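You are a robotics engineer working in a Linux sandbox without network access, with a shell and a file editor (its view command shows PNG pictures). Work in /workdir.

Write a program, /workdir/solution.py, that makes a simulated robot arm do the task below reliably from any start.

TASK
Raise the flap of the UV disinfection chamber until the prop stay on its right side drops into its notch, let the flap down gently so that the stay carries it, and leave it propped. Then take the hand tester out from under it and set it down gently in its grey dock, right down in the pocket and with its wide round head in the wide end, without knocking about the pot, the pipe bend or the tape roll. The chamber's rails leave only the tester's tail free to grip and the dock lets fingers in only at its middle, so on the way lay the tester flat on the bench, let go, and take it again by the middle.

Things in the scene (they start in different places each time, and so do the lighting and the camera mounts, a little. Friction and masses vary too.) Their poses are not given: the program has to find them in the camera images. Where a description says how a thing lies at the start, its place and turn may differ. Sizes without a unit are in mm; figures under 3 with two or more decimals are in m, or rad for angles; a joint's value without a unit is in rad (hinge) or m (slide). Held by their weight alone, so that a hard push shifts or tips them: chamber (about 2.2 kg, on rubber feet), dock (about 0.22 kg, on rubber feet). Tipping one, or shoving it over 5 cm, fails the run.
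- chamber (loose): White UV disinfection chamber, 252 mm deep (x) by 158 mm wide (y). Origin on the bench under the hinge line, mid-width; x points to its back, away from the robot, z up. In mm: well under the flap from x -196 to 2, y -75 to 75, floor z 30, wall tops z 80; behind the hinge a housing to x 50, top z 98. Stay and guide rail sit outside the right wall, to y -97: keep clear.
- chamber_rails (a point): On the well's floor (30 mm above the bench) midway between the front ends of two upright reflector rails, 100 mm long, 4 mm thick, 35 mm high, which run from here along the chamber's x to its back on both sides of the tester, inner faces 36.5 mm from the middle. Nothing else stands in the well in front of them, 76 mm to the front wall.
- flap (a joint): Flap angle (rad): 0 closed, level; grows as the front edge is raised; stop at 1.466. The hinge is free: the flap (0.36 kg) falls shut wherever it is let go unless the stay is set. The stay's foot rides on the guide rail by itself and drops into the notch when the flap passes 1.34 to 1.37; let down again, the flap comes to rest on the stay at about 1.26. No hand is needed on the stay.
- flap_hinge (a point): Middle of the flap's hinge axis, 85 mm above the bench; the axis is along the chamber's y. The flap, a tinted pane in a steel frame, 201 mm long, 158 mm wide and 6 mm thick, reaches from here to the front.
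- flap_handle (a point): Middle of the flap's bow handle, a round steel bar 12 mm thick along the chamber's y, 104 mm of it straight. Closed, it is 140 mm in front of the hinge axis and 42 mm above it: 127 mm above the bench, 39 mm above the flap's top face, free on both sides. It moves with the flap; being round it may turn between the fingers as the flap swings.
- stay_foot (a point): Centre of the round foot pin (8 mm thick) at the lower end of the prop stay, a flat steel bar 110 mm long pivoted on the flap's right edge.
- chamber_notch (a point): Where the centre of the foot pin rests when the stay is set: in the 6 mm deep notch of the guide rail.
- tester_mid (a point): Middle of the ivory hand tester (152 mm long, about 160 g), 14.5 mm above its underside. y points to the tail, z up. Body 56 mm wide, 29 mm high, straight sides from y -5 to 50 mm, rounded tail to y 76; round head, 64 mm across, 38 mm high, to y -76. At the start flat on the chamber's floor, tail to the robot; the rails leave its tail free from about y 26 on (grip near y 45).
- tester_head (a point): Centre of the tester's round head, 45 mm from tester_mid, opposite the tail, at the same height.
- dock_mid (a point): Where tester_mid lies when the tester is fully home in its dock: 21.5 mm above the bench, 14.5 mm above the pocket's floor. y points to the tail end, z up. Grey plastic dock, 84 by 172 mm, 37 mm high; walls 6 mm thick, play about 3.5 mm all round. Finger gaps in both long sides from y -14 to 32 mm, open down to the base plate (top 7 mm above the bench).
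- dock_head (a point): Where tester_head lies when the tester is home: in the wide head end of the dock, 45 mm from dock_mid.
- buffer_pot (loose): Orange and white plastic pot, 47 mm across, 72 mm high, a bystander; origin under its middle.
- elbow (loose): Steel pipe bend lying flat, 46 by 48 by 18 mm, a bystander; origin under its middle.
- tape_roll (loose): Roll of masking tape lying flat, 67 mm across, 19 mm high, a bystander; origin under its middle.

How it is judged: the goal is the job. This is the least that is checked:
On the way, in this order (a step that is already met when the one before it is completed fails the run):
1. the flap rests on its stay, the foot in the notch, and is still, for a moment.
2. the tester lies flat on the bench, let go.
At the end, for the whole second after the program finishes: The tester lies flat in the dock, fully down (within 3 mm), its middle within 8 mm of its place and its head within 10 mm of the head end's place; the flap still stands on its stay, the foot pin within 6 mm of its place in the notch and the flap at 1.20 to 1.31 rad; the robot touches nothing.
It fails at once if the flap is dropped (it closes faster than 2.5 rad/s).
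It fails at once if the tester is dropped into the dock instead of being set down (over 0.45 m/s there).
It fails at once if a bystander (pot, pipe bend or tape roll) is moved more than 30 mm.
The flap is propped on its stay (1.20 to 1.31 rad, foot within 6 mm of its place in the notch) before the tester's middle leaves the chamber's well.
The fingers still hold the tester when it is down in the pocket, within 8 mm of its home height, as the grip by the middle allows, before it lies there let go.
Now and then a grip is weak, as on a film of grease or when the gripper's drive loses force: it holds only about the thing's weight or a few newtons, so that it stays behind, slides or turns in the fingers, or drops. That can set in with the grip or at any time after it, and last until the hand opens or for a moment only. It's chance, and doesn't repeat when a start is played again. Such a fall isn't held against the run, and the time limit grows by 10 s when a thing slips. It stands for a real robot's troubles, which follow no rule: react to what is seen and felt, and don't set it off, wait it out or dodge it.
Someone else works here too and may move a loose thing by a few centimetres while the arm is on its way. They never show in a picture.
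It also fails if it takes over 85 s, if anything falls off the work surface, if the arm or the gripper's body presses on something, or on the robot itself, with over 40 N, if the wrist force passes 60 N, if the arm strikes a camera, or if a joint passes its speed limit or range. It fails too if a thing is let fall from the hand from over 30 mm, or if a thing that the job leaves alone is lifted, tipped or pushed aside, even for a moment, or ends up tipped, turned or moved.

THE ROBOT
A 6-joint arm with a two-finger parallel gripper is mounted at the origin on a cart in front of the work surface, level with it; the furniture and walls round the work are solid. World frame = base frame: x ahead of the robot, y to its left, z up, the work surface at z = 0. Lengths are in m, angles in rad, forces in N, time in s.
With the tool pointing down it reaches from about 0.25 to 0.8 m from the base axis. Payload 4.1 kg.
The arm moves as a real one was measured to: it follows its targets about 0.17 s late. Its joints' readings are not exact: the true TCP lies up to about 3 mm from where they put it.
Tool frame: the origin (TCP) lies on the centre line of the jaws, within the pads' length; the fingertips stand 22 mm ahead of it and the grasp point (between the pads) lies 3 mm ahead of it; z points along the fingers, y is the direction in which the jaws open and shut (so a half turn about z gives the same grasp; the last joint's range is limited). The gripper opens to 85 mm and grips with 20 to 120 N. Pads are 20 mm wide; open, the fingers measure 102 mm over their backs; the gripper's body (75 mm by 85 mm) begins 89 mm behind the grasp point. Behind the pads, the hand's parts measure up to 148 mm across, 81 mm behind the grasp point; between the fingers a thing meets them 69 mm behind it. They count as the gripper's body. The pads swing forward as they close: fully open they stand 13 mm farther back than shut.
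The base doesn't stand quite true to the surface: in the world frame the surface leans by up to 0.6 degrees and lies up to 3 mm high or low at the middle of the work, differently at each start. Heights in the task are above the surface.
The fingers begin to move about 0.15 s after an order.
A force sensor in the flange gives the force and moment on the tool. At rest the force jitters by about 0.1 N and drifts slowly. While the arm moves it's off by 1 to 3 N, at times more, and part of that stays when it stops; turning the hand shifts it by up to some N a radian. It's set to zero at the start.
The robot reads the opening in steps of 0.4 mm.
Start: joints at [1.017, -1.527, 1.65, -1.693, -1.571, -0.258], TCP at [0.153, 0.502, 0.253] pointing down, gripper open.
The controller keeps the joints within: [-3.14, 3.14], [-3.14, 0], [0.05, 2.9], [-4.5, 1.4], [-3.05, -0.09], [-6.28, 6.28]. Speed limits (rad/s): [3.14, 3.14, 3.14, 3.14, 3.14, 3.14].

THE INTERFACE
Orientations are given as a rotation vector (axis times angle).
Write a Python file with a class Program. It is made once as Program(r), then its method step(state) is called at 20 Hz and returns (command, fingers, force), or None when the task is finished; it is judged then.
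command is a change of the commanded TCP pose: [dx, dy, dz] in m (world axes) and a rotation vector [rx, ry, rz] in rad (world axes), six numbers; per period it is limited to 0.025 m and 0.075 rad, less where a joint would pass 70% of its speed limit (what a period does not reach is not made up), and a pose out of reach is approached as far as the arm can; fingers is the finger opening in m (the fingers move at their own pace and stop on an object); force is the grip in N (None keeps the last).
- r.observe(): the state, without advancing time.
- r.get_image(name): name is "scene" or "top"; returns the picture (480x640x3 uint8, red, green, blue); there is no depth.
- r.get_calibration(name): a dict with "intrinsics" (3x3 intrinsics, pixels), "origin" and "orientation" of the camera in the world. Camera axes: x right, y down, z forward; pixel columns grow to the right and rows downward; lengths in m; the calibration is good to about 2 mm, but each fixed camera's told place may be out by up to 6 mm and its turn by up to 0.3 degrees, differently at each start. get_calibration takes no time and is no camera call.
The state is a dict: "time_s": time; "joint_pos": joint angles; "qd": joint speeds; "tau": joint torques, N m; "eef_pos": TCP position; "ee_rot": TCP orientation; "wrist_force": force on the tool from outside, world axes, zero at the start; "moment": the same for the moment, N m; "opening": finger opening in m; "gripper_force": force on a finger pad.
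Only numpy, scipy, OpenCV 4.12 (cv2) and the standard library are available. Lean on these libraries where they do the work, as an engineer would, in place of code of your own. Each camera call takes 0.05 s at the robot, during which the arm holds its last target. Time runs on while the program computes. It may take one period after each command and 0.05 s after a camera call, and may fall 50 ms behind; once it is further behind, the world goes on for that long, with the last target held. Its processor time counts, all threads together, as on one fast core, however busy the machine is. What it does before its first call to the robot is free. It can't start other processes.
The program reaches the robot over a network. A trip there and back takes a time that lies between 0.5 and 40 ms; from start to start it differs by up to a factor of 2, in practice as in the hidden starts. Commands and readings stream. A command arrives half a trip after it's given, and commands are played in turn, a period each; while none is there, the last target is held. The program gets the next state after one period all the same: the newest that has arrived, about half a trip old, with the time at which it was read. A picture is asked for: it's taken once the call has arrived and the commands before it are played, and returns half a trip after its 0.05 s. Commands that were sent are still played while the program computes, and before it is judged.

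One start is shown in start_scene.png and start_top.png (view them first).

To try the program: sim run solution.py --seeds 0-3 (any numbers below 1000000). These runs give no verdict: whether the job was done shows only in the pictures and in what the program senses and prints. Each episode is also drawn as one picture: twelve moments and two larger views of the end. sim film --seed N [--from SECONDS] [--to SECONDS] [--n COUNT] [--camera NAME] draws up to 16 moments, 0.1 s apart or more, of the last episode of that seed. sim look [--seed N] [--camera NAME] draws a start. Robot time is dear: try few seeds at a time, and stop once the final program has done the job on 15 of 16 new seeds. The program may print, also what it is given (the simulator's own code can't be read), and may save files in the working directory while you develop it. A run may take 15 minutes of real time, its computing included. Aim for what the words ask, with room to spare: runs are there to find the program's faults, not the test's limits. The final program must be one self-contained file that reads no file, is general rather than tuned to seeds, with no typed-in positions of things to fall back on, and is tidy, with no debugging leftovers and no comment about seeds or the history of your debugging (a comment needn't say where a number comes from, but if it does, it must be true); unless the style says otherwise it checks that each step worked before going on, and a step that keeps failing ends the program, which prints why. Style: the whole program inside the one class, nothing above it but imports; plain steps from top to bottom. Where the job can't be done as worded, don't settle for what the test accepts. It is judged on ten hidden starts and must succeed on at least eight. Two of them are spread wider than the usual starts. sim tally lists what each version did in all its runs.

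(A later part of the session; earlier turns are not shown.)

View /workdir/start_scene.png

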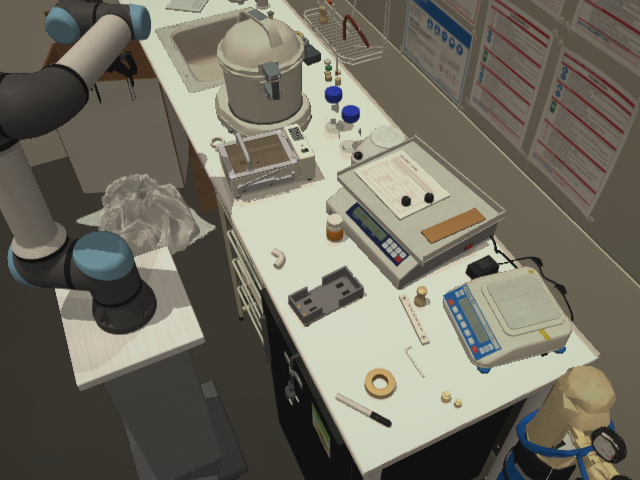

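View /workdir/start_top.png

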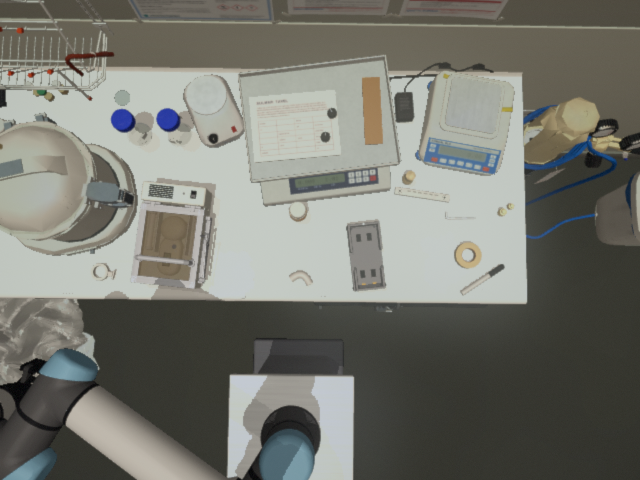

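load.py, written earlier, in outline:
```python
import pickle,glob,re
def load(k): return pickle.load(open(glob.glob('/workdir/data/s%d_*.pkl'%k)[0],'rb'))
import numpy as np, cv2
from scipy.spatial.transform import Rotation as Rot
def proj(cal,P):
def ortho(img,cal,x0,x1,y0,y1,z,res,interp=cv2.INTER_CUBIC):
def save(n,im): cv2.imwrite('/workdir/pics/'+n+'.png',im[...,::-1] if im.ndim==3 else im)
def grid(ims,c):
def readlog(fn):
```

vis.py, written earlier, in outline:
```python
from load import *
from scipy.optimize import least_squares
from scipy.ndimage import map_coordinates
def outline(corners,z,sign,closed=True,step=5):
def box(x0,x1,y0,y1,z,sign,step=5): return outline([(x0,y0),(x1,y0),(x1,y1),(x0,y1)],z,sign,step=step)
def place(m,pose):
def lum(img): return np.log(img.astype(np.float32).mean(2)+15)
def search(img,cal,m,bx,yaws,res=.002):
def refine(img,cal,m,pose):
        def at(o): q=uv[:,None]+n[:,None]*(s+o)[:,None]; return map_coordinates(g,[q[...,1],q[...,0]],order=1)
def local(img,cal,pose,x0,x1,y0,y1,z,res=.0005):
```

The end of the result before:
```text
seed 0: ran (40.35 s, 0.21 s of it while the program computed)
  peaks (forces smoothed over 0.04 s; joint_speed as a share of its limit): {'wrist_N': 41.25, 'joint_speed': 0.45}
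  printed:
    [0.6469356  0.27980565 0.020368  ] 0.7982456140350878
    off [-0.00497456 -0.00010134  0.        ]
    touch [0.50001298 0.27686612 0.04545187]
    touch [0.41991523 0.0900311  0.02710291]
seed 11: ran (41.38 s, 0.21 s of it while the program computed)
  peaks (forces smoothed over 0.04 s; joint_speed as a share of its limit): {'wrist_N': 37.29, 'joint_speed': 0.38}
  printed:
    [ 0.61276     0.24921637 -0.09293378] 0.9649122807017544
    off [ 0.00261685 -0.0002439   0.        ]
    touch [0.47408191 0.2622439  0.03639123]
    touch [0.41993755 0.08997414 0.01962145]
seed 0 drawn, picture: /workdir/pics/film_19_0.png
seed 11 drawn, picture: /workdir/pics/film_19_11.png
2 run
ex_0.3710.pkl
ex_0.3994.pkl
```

```bash
cd /workdir; cat > t3.py <<'E'
from load import *
import sys
L,P=readlog('logs/ex_0.3994.pkl')
plot(L,[('F',lambda l:np.clip(l['wrist_force'],-15,15)),('M',lambda l:np.clip(l['moment'],-.7,.7)),('open',lambda l:[l['opening'],l['w']]),('gf',lambda l:l['gripper_force']),('p',lambda l:l['eef_pos'])],'a')
for l in L:
    if l['tag'] in('close','close2') or (l['tag'] in('touch','lay') and l['wrist_force'][2]>1.5): print(l['tag'],round(l['time_s'],2),(l['eef_pos']*1000).round(1),(l['cp']*1000).round(1),l['wrist_force'].round(1),round(l['opening'],4),round(l['w'],4),round(l['gripper_force'],1))
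for nm,fn in(('b','logs/ex_0.3994.pkl'),('c','logs/ex_0.3710.pkl')):
  L,P=readlog(fn); ims=[]
  for d in P[1:]:
    im=np.hstack([d['top'][130:330,110:310],d['scene'][70:290,190:350][10:210]]); im=cv2.resize(im,None,fx=1.3,fy=1.3,interpolation=cv2.INTER_CUBIC); cv2.putText(im,d['tag'],(3,14),0,.5,(255,0,0)); ims.append(im)
  save(nm,grid(ims,4))
E
python3 t3.py
```

View /workdir/pics/a.png

View /workdir/pics/b.png

View /workdir/pics/c.png

```text
close 3.7 [507.3 260.2 131.8] [507.3 260.2 131.7] [-3.1  0.2  2.9] 0.0499 0.0485 0.0
close 3.87 [507.3 260.3 131.7] [507.3 260.2 131.7] [-3.1  0.   2.8] 0.0499 0.047 0.0
close 3.92 [507.3 260.3 131.7] [507.3 260.2 131.7] [-3.1  0.1  2.7] 0.0499 0.0455 0.0
close 3.97 [507.3 260.3 131.7] [507.3 260.2 131.7] [-3.   0.1  2.8] 0.0499 0.044 0.0
close 4.02 [507.3 260.3 131.7] [507.3 260.2 131.7] [-3.2  0.2  2.8] 0.0487 0.0425 0.0
close 4.07 [507.3 260.3 131.7] [507.3 260.2 131.7] [-3.1  0.2  3.1] 0.0471 0.041 0.0
close 4.12 [507.3 260.3 131.7] [507.3 260.2 131.7] [-3.  -0.   2.9] 0.0455 0.0395 0.0
close 4.17 [507.3 260.3 131.7] [507.3 260.2 131.7] [-3.2  0.1  2.9] 0.044 0.038 0.0
close 4.22 [507.3 260.2 131.7] [507.3 260.2 131.7] [-2.9  0.2  3. ] 0.0428 0.0365 0.0
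close 4.27 [507.3 260.3 131.7] [507.3 260.2 131.7] [-3.1  0.2  2.9] 0.0412 0.035 0.0
close 4.32 [507.3 260.3 131.7] [507.3 260.2 131.7] [-3.   0.3  2.9] 0.0396 0.0335 0.0
close 4.37 [507.3 260.3 131.7] [507.3 260.2 131.7] [-3.   0.2  2.8] 0.038 0.032 0.0
close 4.42 [507.3 260.3 131.7] [507.3 260.2 131.7] [-3.   0.2  2.9] 0.0364 0.0305 0.0
close 4.47 [507.3 260.3 131.7] [507.3 260.2 131.7] [-3.1  0.1  2.7] 0.0352 0.029 0.0
close 4.52 [507.3 260.3 131.7] [507.3 260.2 131.7] [-3.1  0.1  2.8] 0.0337 0.0275 0.0
close 4.57 [507.3 260.3 131.7] [507.3 260.2 131.7] [-3.   0.1  2.9] 0.0321 0.026 0.0
close 4.62 [507.3 260.3 131.7] [507.3 260.2 131.7] [-3.1 -0.1  2.8] 0.0305 0.0245 0.0
close 4.67 [507.3 260.3 131.7] [507.3 260.2 131.7] [-3.1 -0.1  2.7] 0.0289 0.023 0.0
close 4.72 [507.3 260.3 131.7] [507.3 260.2 131.7] [-3.   0.2  2.9] 0.0277 0.0215 0.0
close 4.77 [507.3 260.3 131.7] [507.3 260.2 131.7] [-3.1  0.1  2.8] 0.0261 0.02 0.0
close 4.82 [507.3 260.3 131.7] [507.3 260.2 131.7] [-3.   0.2  2.8] 0.0246 0.0185 0.0
close 4.87 [507.1 260.3 131.6] [507.2 260.2 131.7] [-7.6 -1.4  6.2] 0.023 0.017 2.2
close 4.92 [506.7 260.3 131.6] [506.9 260.2 131.7] [-14.2  -3.6  11.3] 0.0218 0.0155 5.6
close 4.97 [506.4 260.3 131.6] [506.4 260.2 131.7] [-20.6  -5.7  15.2] 0.0202 0.014 8.8
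close 5.02 [505.9 260.3 131.6] [505.7 260.2 131.7] [-27.   -8.2  19.7] 0.019 0.0125 12.1
close 5.07 [505.4 260.3 131.6] [504.9 260.2 131.7] [-32.  -10.2  23.4] 0.0174 0.011 14.8
close 5.12 [505.  260.4 131.6] [504.2 260.2 131.7] [-26.2  -6.2  18.8] 0.0158 0.0095 11.7
close 5.17 [504.6 260.5 131.7] [503.4 260.2 131.7] [-31.6  -9.   22.6] 0.0143 0.008 14.3
close 5.22 [504.  260.5 131.7] [502.7 260.1 131.7] [-26.5  -6.2  19.5] 0.0131 0.0065 12.0
close 5.27 [503.4 260.5 131.7] [501.9 260.1 131.7] [-29.3  -7.5  21.3] 0.0115 0.005 13.4
close 5.32 [503.  260.5 131.8] [501.4 260.1 131.7] [-21.8  -5.   15.9] 0.0107 0.0035 19.8
close 5.37 [502.7 260.5 131.8] [501.1 260.1 131.7] [-13.8  -2.3  10.8] 0.0107 0.002 19.5
close 5.42 [502.5 260.4 131.9] [501.  260.1 131.7] [-6.6  0.2  5.6] 0.0107 0.0005 19.5
close 5.47 [502.3 260.4 131.9] [501.1 260.1 131.7] [-0.3  2.2  1.7] 0.0107 0 19.4
close 5.52 [502.1 260.3 131.9] [501.3 260.1 131.7] [ 4.3  3.5 -1.2] 0.0107 0 19.4
close 5.57 [502.  260.3 131.9] [501.6 260.1 131.7] [ 7.4  4.5 -3. ] 0.0107 0 19.4
close 5.62 [502.  260.3 131.9] [501.8 260.1 131.7] [ 7.4  4.5 -2.8] 0.0107 0 19.4
close 5.67 [502.  260.3 131.9] [502.1 260.1 131.7] [ 7.5  4.6 -2.6] 0.0107 0 19.4
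close 5.72 [502.  260.3 131.9] [502.4 260.1 131.7] [ 6.1  4.3 -1.9] 0.0107 0 19.5
close 5.77 [502.1 260.3 131.9] [502.6 260.1 131.7] [ 4.   3.5 -0.3] 0.0107 0 19.6
close 5.82 [502.2 260.3 131.9] [502.7 260.1 131.7] [1.6 2.8 1.5] 0.0107 0 19.8
close 5.87 [502.3 260.3 131.9] [502.7 260.1 131.7] [-0.9  1.9  3.3] 0.0107 0 20.0
close 5.92 [502.3 260.3 131.9] [502.7 260.1 131.7] [-2.9  1.1  4.6] 0.0107 0 20.1
close 5.97 [502.4 260.4 131.8] [502.7 260.1 131.7] [-4.7  0.3  5.8] 0.0107 0 20.2
close 6.02 [502.4 260.3 131.8] [502.6 260.1 131.7] [-5.9  0.2  6.3] 0.0107 0 20.3
close 6.07 [502.4 260.3 131.8] [502.6 260.1 131.7] [-6.4 -0.1  6.8] 0.0107 0 20.3
close 6.12 [502.4 260.3 131.8] [502.5 260.1 131.7] [-6.6 -0.2  6.6] 0.0107 0 20.4
close 6.17 [502.4 260.4 131.9] [502.4 260.1 131.7] [-6.6 -0.1  6.7] 0.0107 0 20.3
close 6.22 [502.4 260.3 131.8] [502.4 260.1 131.7] [-6.  -0.1  6.3] 0.0107 0 20.3
close 6.27 [502.4 260.3 131.9] [502.3 260.1 131.7] [-5.4 -0.1  5.8] 0.0107 0 20.3
touch 22.12 [500.  276.9  45.5] [500.  276.8  45.7] [ 4.8 -7.4  5.8] 0.0851 0.085 2.8
touch 22.17 [500.1 277.   45.3] [500.  276.8  45.7] [ 1.5 -8.8 11.7] 0.0851 0.085 5.8
touch 22.22 [500.1 277.   45.4] [500.  276.8  45.7] [ 1.4 -9.3 11.4] 0.0851 0.085 5.6
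touch 22.27 [500.  276.9  45.5] [500.  276.8  45.7] [ 3.6 -8.3  6. ] 0.0851 0.085 2.9
touch 22.32 [500.  276.9  45.5] [500.  276.8  45.7] [ 4.9 -7.6  2.9] 0.0851 0.085 1.3
close2 23.42 [500.  276.9  57.5] [500.  276.8  57.6] [ 6.4 -6.7 -0.3] 0.0851 0.0835 0.0
close2 23.58 [500.  276.8  57.6] [500.  276.8  57.6] [ 6.7 -6.7 -0.5] 0.0851 0.082 0.0
close2 23.63 [500.  276.9  57.7] [500.  276.8  57.6] [ 6.6 -7.  -0.3] 0.0851 0.0805 0.0
close2 23.68 [500.  276.9  57.6] [500.  276.8  57.6] [ 6.5 -6.8 -0.1] 0.0851 0.079 0.0
close2 23.73 [500.  276.9  57.7] [500.  276.8  57.6] [ 6.4 -6.9 -0.4] 0.0836 0.0775 0.0
close2 23.78 [500.  276.9  57.6] [500.  276.8  57.6] [ 6.6 -6.9 -0.2] 0.082 0.076 0.0
close2 23.83 [500.  276.8  57.7] [500.  276.8  57.6] [ 6.5 -7.  -0.3] 0.0808 0.0745 0.0
close2 23.88 [500.  276.9  57.7] [500.  276.8  57.6] [ 6.5 -6.8 -0.4] 0.0792 0.073 0.0
close2 23.93 [500.  276.8  57.7] [500.  276.8  57.6] [ 6.6 -6.9 -0.5] 0.0776 0.0715 0.0
close2 23.98 [500.  276.9  57.7] [500.  276.8  57.6] [ 6.4 -6.9 -0.3] 0.076 0.07 0.0
close2 24.03 [500.  276.9  57.6] [500.  276.8  57.6] [ 6.5 -7.1 -0.4] 0.0744 0.0685 0.0
close2 24.08 [500.  276.8  57.6] [500.  276.8  57.6] [ 6.6 -7.  -0.3] 0.0733 0.067 0.0
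close2 24.13 [499.9 276.9  57.6] [500.  276.8  57.6] [ 6.6 -6.9 -0.5] 0.0717 0.0655 0.0
close2 24.18 [500.  276.8  57.6] [500.  276.8  57.6] [ 6.4 -6.9 -0.4] 0.0701 0.064 0.0
close2 24.23 [499.9 276.9  57.7] [500.  276.8  57.6] [ 6.4 -6.9 -0.4] 0.0685 0.0625 0.0
close2 24.28 [500.  276.9  57.7] [500.  276.8  57.6] [ 6.6 -6.7 -0.4] 0.0669 0.061 0.0
close2 24.33 [500.  276.8  57.7] [500.  276.8  57.6] [ 6.6 -7.  -0.4] 0.0657 0.0595 0.0
close2 24.38 [499.9 276.9  57.6] [500.  276.8  57.6] [ 6.5 -7.  -0.5] 0.0642 0.058 0.0
close2 24.43 [500.  276.9  57.7] [500.  276.8  57.6] [ 6.8 -6.9 -0.4] 0.0626 0.0565 0.0
close2 24.48 [500.  276.8  57.7] [500.  276.8  57.6] [ 6.6 -6.8 -0.7] 0.061 0.055 0.0
close2 24.53 [500.  276.9  57.6] [500.  276.8  57.6] [ 6.5 -7.3 -0.1] 0.0594 0.0535 0.2
close2 24.58 [500.  276.8  57.7] [500.  276.8  57.6] [ 6.5 -7.6  0.1] 0.0582 0.052 0.4
close2 24.63 [500.  276.8  57.7] [500.  276.8  57.6] [ 6.4 -7.5  0. ] 0.0566 0.0505 0.4
close2 24.68 [500.  276.8  57.7] [500.  276.8  57.6] [ 4.2 -8.1  4.2] 0.055 0.049 6.3
close2 24.73 [500.1 276.8  58. ] [500.  276.8  57.6] [ 2.9 -8.7  7. ] 0.0543 0.0475 19.7
close2 24.78 [500.1 276.8  58. ] [500.  276.8  57.6] [ 3.2 -8.5  6.4] 0.0543 0.046 19.8
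close2 24.83 [500.  276.8  58. ] [500.  276.8  57.6] [ 3.3 -8.4  6.5] 0.0543 0.0445 19.8
close2 24.88 [500.1 276.8  58. ] [500.  276.7  57.6] [ 3.6 -8.4  6.5] 0.0543 0.043 19.8
close2 24.93 [500.1 276.7  58. ] [500.  276.7  57.6] [ 3.5 -8.2  6.3] 0.0543 0.0415 19.8
close2 24.98 [500.1 276.8  58. ] [500.  276.7  57.6] [ 3.6 -8.2  6.4] 0.0543 0.04 19.8
close2 25.03 [500.1 276.8  58. ] [500.  276.7  57.6] [ 3.7 -8.   6.3] 0.0543 0.0385 19.8
close2 25.08 [500.1 276.7  58. ] [500.  276.7  57.6] [ 3.5 -7.9  6. ] 0.0543 0.037 19.8
close2 25.13 [500.1 276.7  58. ] [500.  276.7  57.6] [ 3.7 -7.9  6.1] 0.0543 0.0355 19.8
close2 25.18 [500.1 276.7  58. ] [500.  276.7  57.6] [ 3.6 -7.9  6.1] 0.0543 0.034 19.8
close2 25.23 [500.1 276.7  58. ] [500.  276.7  57.6] [ 3.8 -8.   6.1] 0.0543 0.0325 19.8
close2 25.28 [500.1 276.7  58. ] [500.  276.7  57.6] [ 3.7 -8.   6.2] 0.0543 0.031 19.8
close2 25.33 [500.1 276.7  58. ] [500.  276.7  57.6] [ 3.7 -7.7  6. ] 0.0543 0.0295 19.8
close2 25.38 [500.1 276.7  58. ] [500.  276.7  57.6] [ 3.7 -7.7  5.9] 0.0543 0.028 19.8
close2 25.43 [500.1 276.8  58. ] [500.  276.7  57.6] [ 3.7 -7.7  6.2] 0.0543 0.0265 19.8
close2 25.48 [500.1 276.7  58. ] [500.  276.7  57.6] [ 3.7 -7.6  6.1] 0.0543 0.025 19.8
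close2 25.53 [500.1 276.7  58. ] [500.  276.7  57.6] [ 3.6 -7.6  6.2] 0.0543 0.025 19.8
close2 25.58 [500.4 276.9  58.9] [500.  276.7  57.6] [-2.  -9.6 19.1] 0.0499 0.025 82.5
close2 25.63 [500.4 276.9  58.9] [500.  276.7  57.6] [-1.5 -9.3 19.9] 0.0499 0.025 82.4
close2 25.68 [500.4 276.9  58.9] [500.  276.7  57.6] [-1.5 -9.1 19.6] 0.0499 0.025 82.4
close2 25.73 [500.3 276.9  58.8] [500.  276.7  57.6] [-1.4 -9.3 20. ] 0.0499 0.025 82.4
close2 25.78 [500.3 276.9  58.8] [500.  276.7  57.6] [-1.3 -9.1 19.8] 0.0499 0.025 82.4
close2 25.83 [500.3 276.9  58.9] [500.  276.7  57.6] [-1.3 -9.3 19.8] 0.0499 0.025 82.4
close2 25.88 [500.3 276.9  58.9] [500.  276.7  57.6] [-1.4 -9.2 19.7] 0.0499 0.025 82.4
lay 35.48 [419.9  90.   27.1] [420.   90.   27.3] [-2.4 -6.6 17.6] 0.0499 0.025 85.3
lay 35.53 [420.  90.  27.] [420.   90.   27.3] [-9.4 -6.8 31.3] 0.0499 0.025 86.5
lay 35.58 [420.  90.  27.] [420.   90.   27.3] [-8.2 -6.9 27.8] 0.0499 0.025 86.2
lay 35.63 [419.9  90.   27.1] [420.   90.   27.3] [-2.1 -7.2 14.1] 0.0499 0.025 85.0
lay 35.68 [419.9  90.   27.2] [420.   90.   27.3] [ 2.9 -7.3  5. ] 0.0499 0.025 84.2
lay 35.73 [419.9  90.   27.2] [420.   90.   27.3] [ 4.9 -7.3  1.9] 0.0499 0.025 83.9
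```

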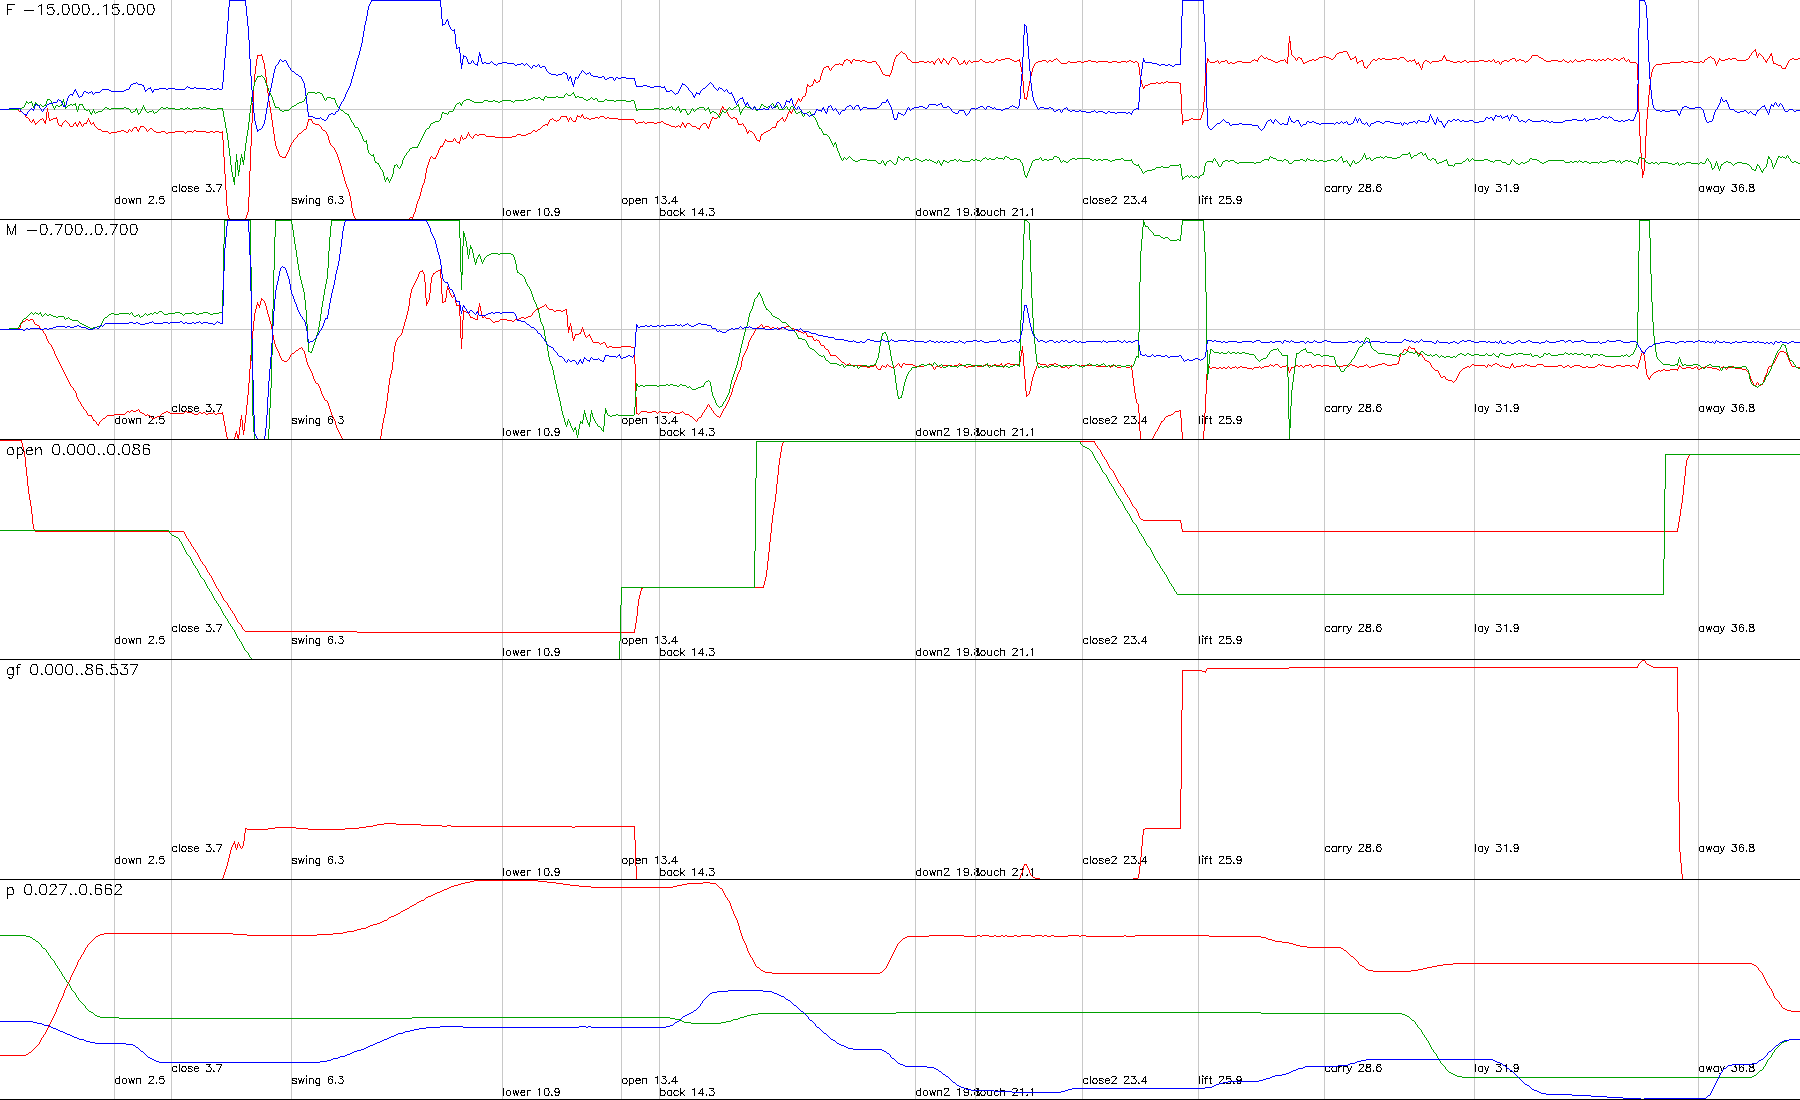

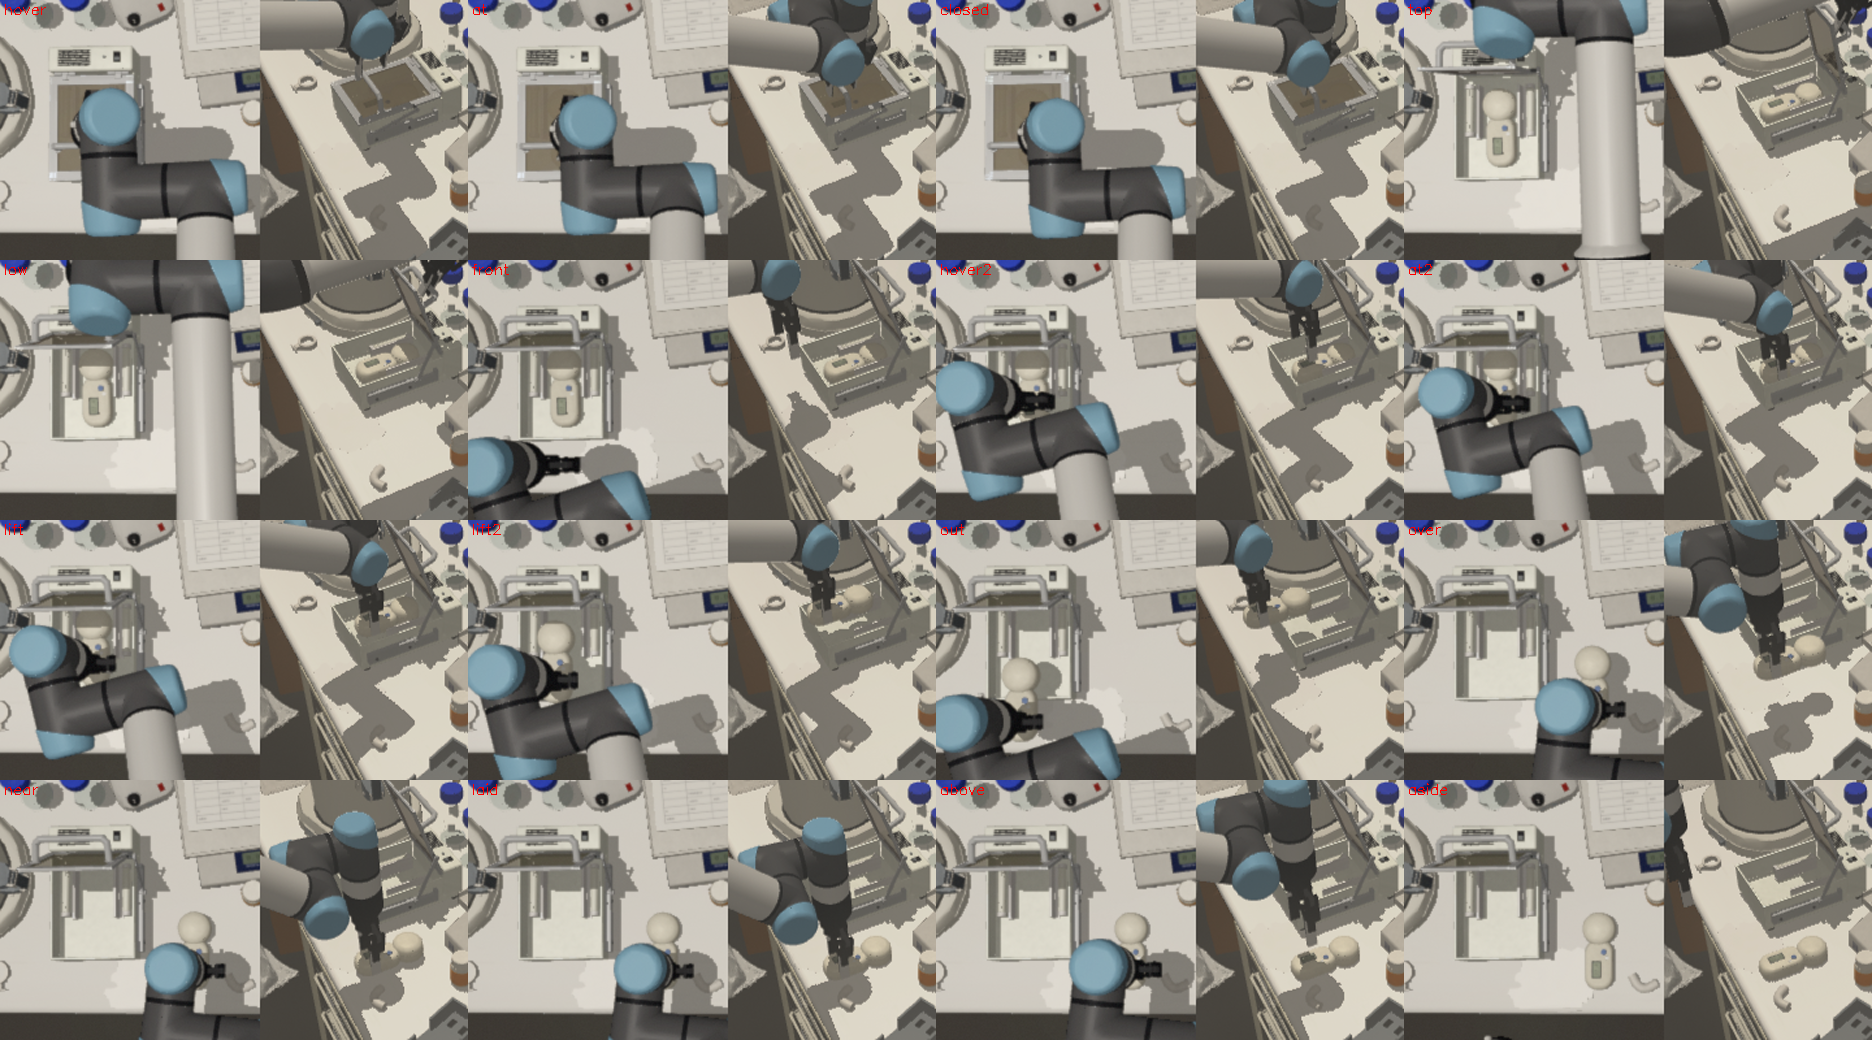

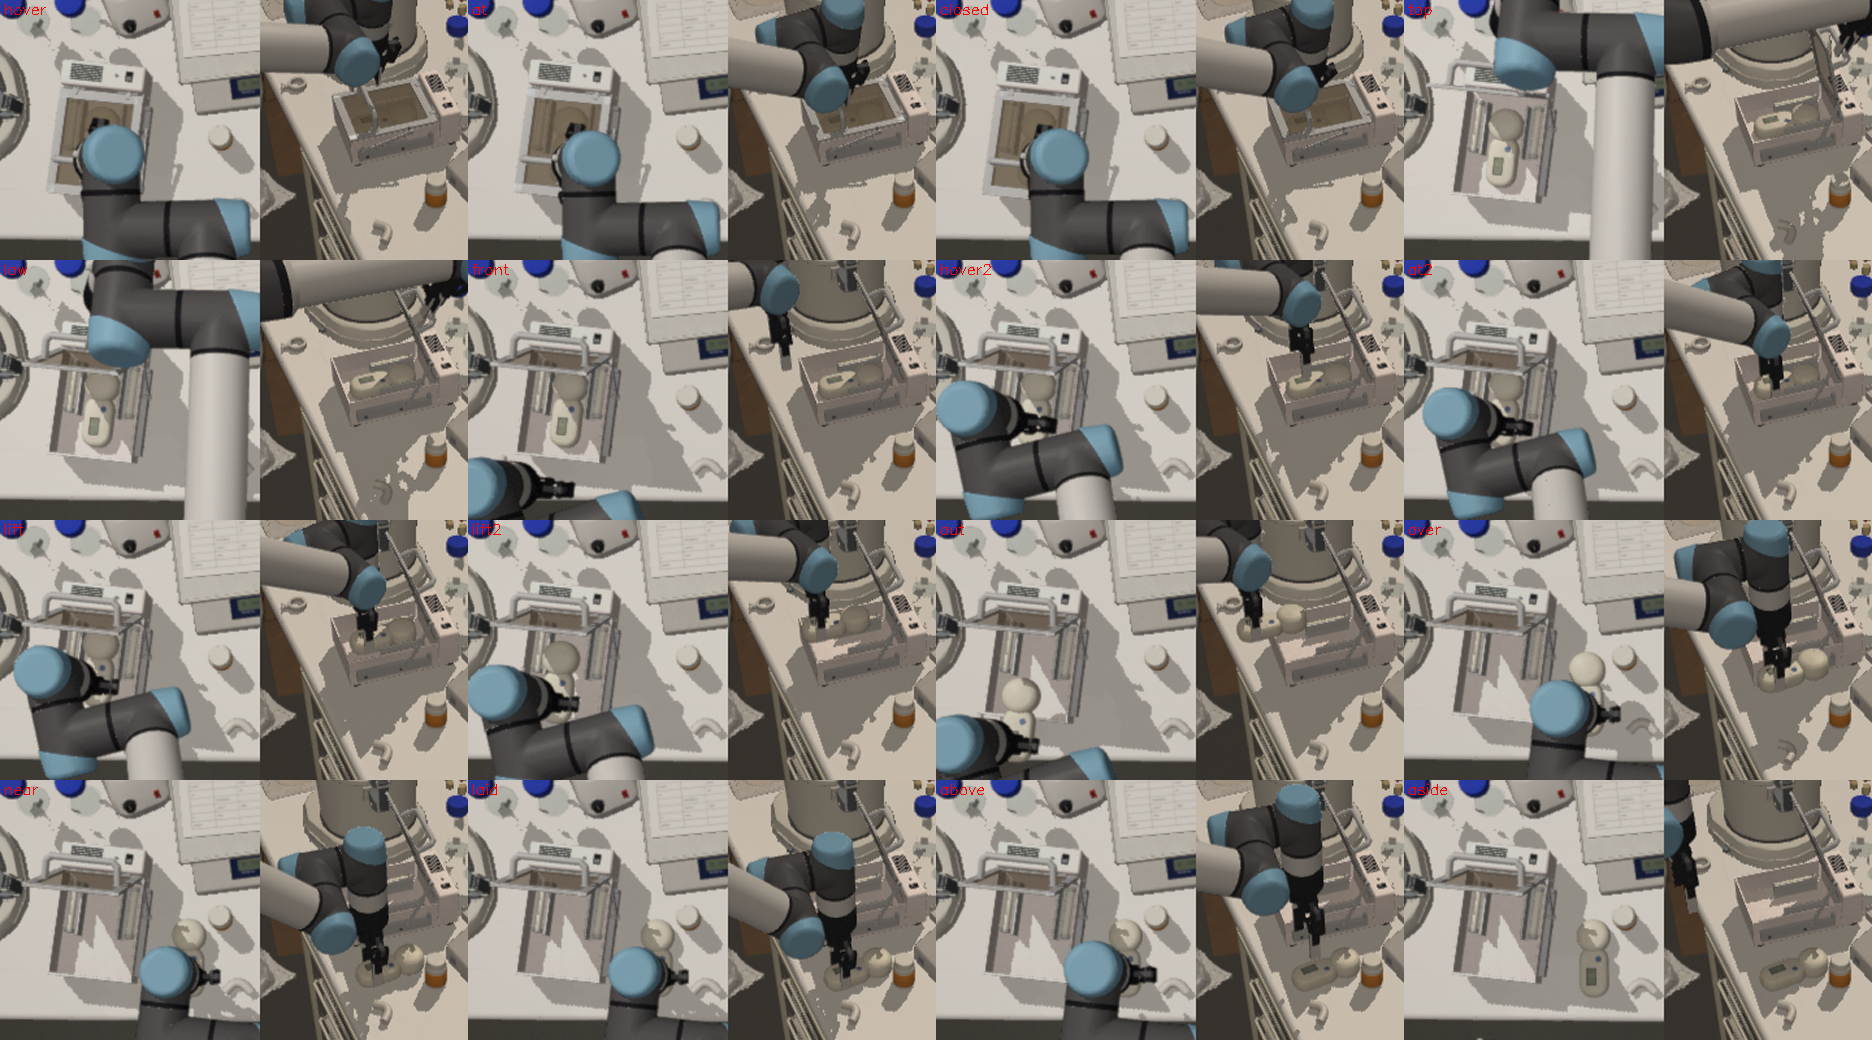

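```bash
cd /workdir; cat > t4.py <<'E'
from vis import *
def yel(im): f=im.astype(np.float32)+15; return np.log((f[...,0]+f[...,1])/2/f[...,2])
def show(a,lo,hi): return np.repeat(np.clip((a-lo)/(hi-lo)*255,0,255).astype(np.uint8)[...,None],3,2)
ims=[];caps=[]
for fn in('logs/ex_0.3994.pkl','logs/ex_0.3710.pkl'):
  L,P=readlog(fn); D={d['tag']:d for d in P}
  for tag,c,P0 in(('aside','top',[.465,.09,.02]),('aside','scene',[.465,.09,.02]),('front','top',[.53,.27,.05]),('over','scene',[.465,.09,.09])):
    d=D[tag];u,v=proj(d[c+'_cal'],P0).astype(int); im=d[c][v-45:v+45,u-45:u+45]; y=yel(im); m=np.median(y)
    ims.append(np.vstack([cv2.resize(x,None,fx=5,fy=5,interpolation=cv2.INTER_CUBIC) for x in(im,show(y,m-.1,m+.2))]))
  for tag in('hover','hover2','out','laid'):
    d=D[tag];s=d['state'];u,v=proj(d['top_cal'],s['eef_pos']-.335*Rot.from_rotvec(s['ee_rot']).apply([0,0,1])).astype(int)
    caps.append(cv2.resize(d['top'][v-35:v+35,u-35:u+35],None,fx=6,fy=6,interpolation=cv2.INTER_CUBIC))
  for l in L[::4]:
    if l['tag'] in('swing','lower'): print(l['tag'],l['eef_pos'].round(3),l['wrist_force'].round(1),round(l['opening'],4))
save('a',grid(ims,4)); save('b',grid(caps,4))
E
python3 t4.py
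```

View /workdir/pics/a.png

View /workdir/pics/b.png

```text
swing [0.502 0.26  0.132] [-3.3  0.9  4.5] 0.0107
swing [0.502 0.26  0.132] [-1.4  2.3 -0.9] 0.0107
swing [0.503 0.26  0.134] [-2.   2.3 -1.2] 0.0107
swing [0.504 0.26  0.138] [-3.4  1.7 -1.3] 0.0107
swing [0.507 0.26  0.145] [-5.9  0.7 -0.3] 0.0107
swing [0.511 0.26  0.154] [-10.   -0.5   1.9] 0.0107
swing [0.516 0.261 0.164] [-15.8  -2.5   5.7] 0.0107
swing [0.523 0.261 0.175] [-20.5  -4.3  11.2] 0.0103
swing [0.532 0.261 0.186] [-25.5  -6.1  17.7] 0.0103
swing [0.543 0.261 0.198] [-29.1  -8.4  25.6] 0.0103
swing [0.556 0.261 0.209] [-30.   -9.2  31.4] 0.0103
swing [0.57  0.262 0.218] [-21.2  -7.7  27.9] 0.0103
swing [0.585 0.262 0.226] [-14.8  -5.3  25.9] 0.0103
swing [0.6   0.262 0.231] [-12.2  -4.6  24.1] 0.0103
swing [0.614 0.263 0.234] [-6.9 -2.4 17.7] 0.0103
swing [0.627 0.263 0.236] [-5.7 -1.6 16.5] 0.0103
swing [0.638 0.263 0.236] [-4.3 -0.7 12.3] 0.0103
swing [0.648 0.263 0.236] [-4.4  0.6  8.4] 0.0103
swing [0.655 0.264 0.236] [-3.8  1.3  7.1] 0.0103
swing [0.66  0.264 0.235] [-3.5  0.9  6.2] 0.0103
swing [0.662 0.264 0.235] [-3.5  1.2  6.4] 0.0103
swing [0.662 0.264 0.235] [-3.7  1.2  6.3] 0.0103
lower [0.662 0.264 0.235] [-3.9  1.2  6.5] 0.0103
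lower [0.662 0.264 0.235] [-3.5  1.3  6.1] 0.0103
lower [0.662 0.264 0.235] [-3.4  1.2  6.2] 0.0103
lower [0.66  0.264 0.235] [-3.   1.5  6. ] 0.0103
lower [0.657 0.264 0.235] [-2.   1.8  5.7] 0.0103
lower [0.654 0.264 0.236] [-1.4  1.6  4.9] 0.0103
lower [0.651 0.263 0.236] [-1.   1.7  5. ] 0.0103
lower [0.647 0.263 0.236] [-1.7  2.3  3.1] 0.0103
lower [0.644 0.263 0.236] [-0.7  1.6  5.3] 0.0103
lower [0.642 0.263 0.236] [-1.3  1.6  4.6] 0.0103
lower [0.641 0.263 0.236] [-0.9  1.1  4.4] 0.0103
lower [0.64  0.263 0.236] [-1.2  1.3  4.3] 0.0103
lower [0.64  0.263 0.236] [-1.3  1.2  4.3] 0.0103
swing [0.475 0.245 0.132] [ 0.5 -5.9  5.6] 0.0103
swing [0.475 0.245 0.132] [ 4.3 -2.9 -5.4] 0.0103
swing [0.476 0.245 0.135] [ 4.4 -3.  -5.9] 0.0103
swing [0.477 0.245 0.14 ] [ 2.9 -2.7 -6.1] 0.0103
swing [0.48  0.244 0.147] [ 1.  -3.1 -5.6] 0.0103
swing [0.484 0.244 0.156] [-2.2 -3.3 -4.2] 0.0103
swing [0.49  0.244 0.166] [-6.7 -4.3 -1. ] 0.0103
swing [0.497 0.243 0.177] [-12.   -5.8   2.7] 0.0103
swing [0.507 0.242 0.189] [-17.4  -7.4   9.7] 0.0103
swing [0.518 0.241 0.2  ] [-22.5  -9.8  17.9] 0.0103
swing [0.531 0.24  0.211] [-22.9 -10.2  23.9] 0.0103
swing [0.545 0.239 0.22 ] [-18.2  -9.5  25.4] 0.0103
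swing [0.56  0.237 0.227] [-14.2  -9.7  25.5] 0.0103
swing [0.575 0.236 0.232] [-9.1 -9.7 19.9] 0.0103
swing [0.589 0.234 0.235] [-5.5 -8.6 19.6] 0.0103
swing [0.602 0.233 0.237] [-3.4 -9.  18.1] 0.0103
swing [0.613 0.232 0.237] [-2.  -8.5 16. ] 0.0103
swing [0.622 0.231 0.237] [-1.5 -8.2 14. ] 0.0103
swing [0.628 0.23  0.236] [ 0.3 -6.7  9.6] 0.0103
swing [0.632 0.23  0.236] [ 0.6 -7.4  9.7] 0.0103
swing [0.634 0.23  0.235] [ 0.8 -7.7 11. ] 0.0103
swing [0.634 0.23  0.235] [ 0.6 -7.8 11. ] 0.0103
lower [0.634 0.23  0.235] [ 0.6 -7.7 10.8] 0.0103
lower [0.634 0.23  0.236] [ 1.  -7.8 10.8] 0.0103
lower [0.633 0.23  0.236] [ 1.2 -7.5 10.3] 0.0103
lower [0.631 0.23  0.236] [ 1.8 -7.2  9.8] 0.0103
lower [0.628 0.231 0.236] [ 2.1 -7.2  9.7] 0.0103
lower [0.625 0.231 0.236] [ 2.4 -6.7  9.3] 0.0103
lower [0.621 0.231 0.236] [ 1.9 -6.9  7.9] 0.0103
lower [0.618 0.232 0.236] [ 1.8 -6.4  6.5] 0.0103
lower [0.615 0.232 0.236] [ 1.7 -6.1  5.2] 0.0103
lower [0.613 0.232 0.236] [ 1.9 -5.9  4.4] 0.0103
lower [0.612 0.232 0.236] [ 2.  -5.5  3.8] 0.0103
lower [0.612 0.232 0.236] [ 2.3 -5.4  3.8] 0.0103
```

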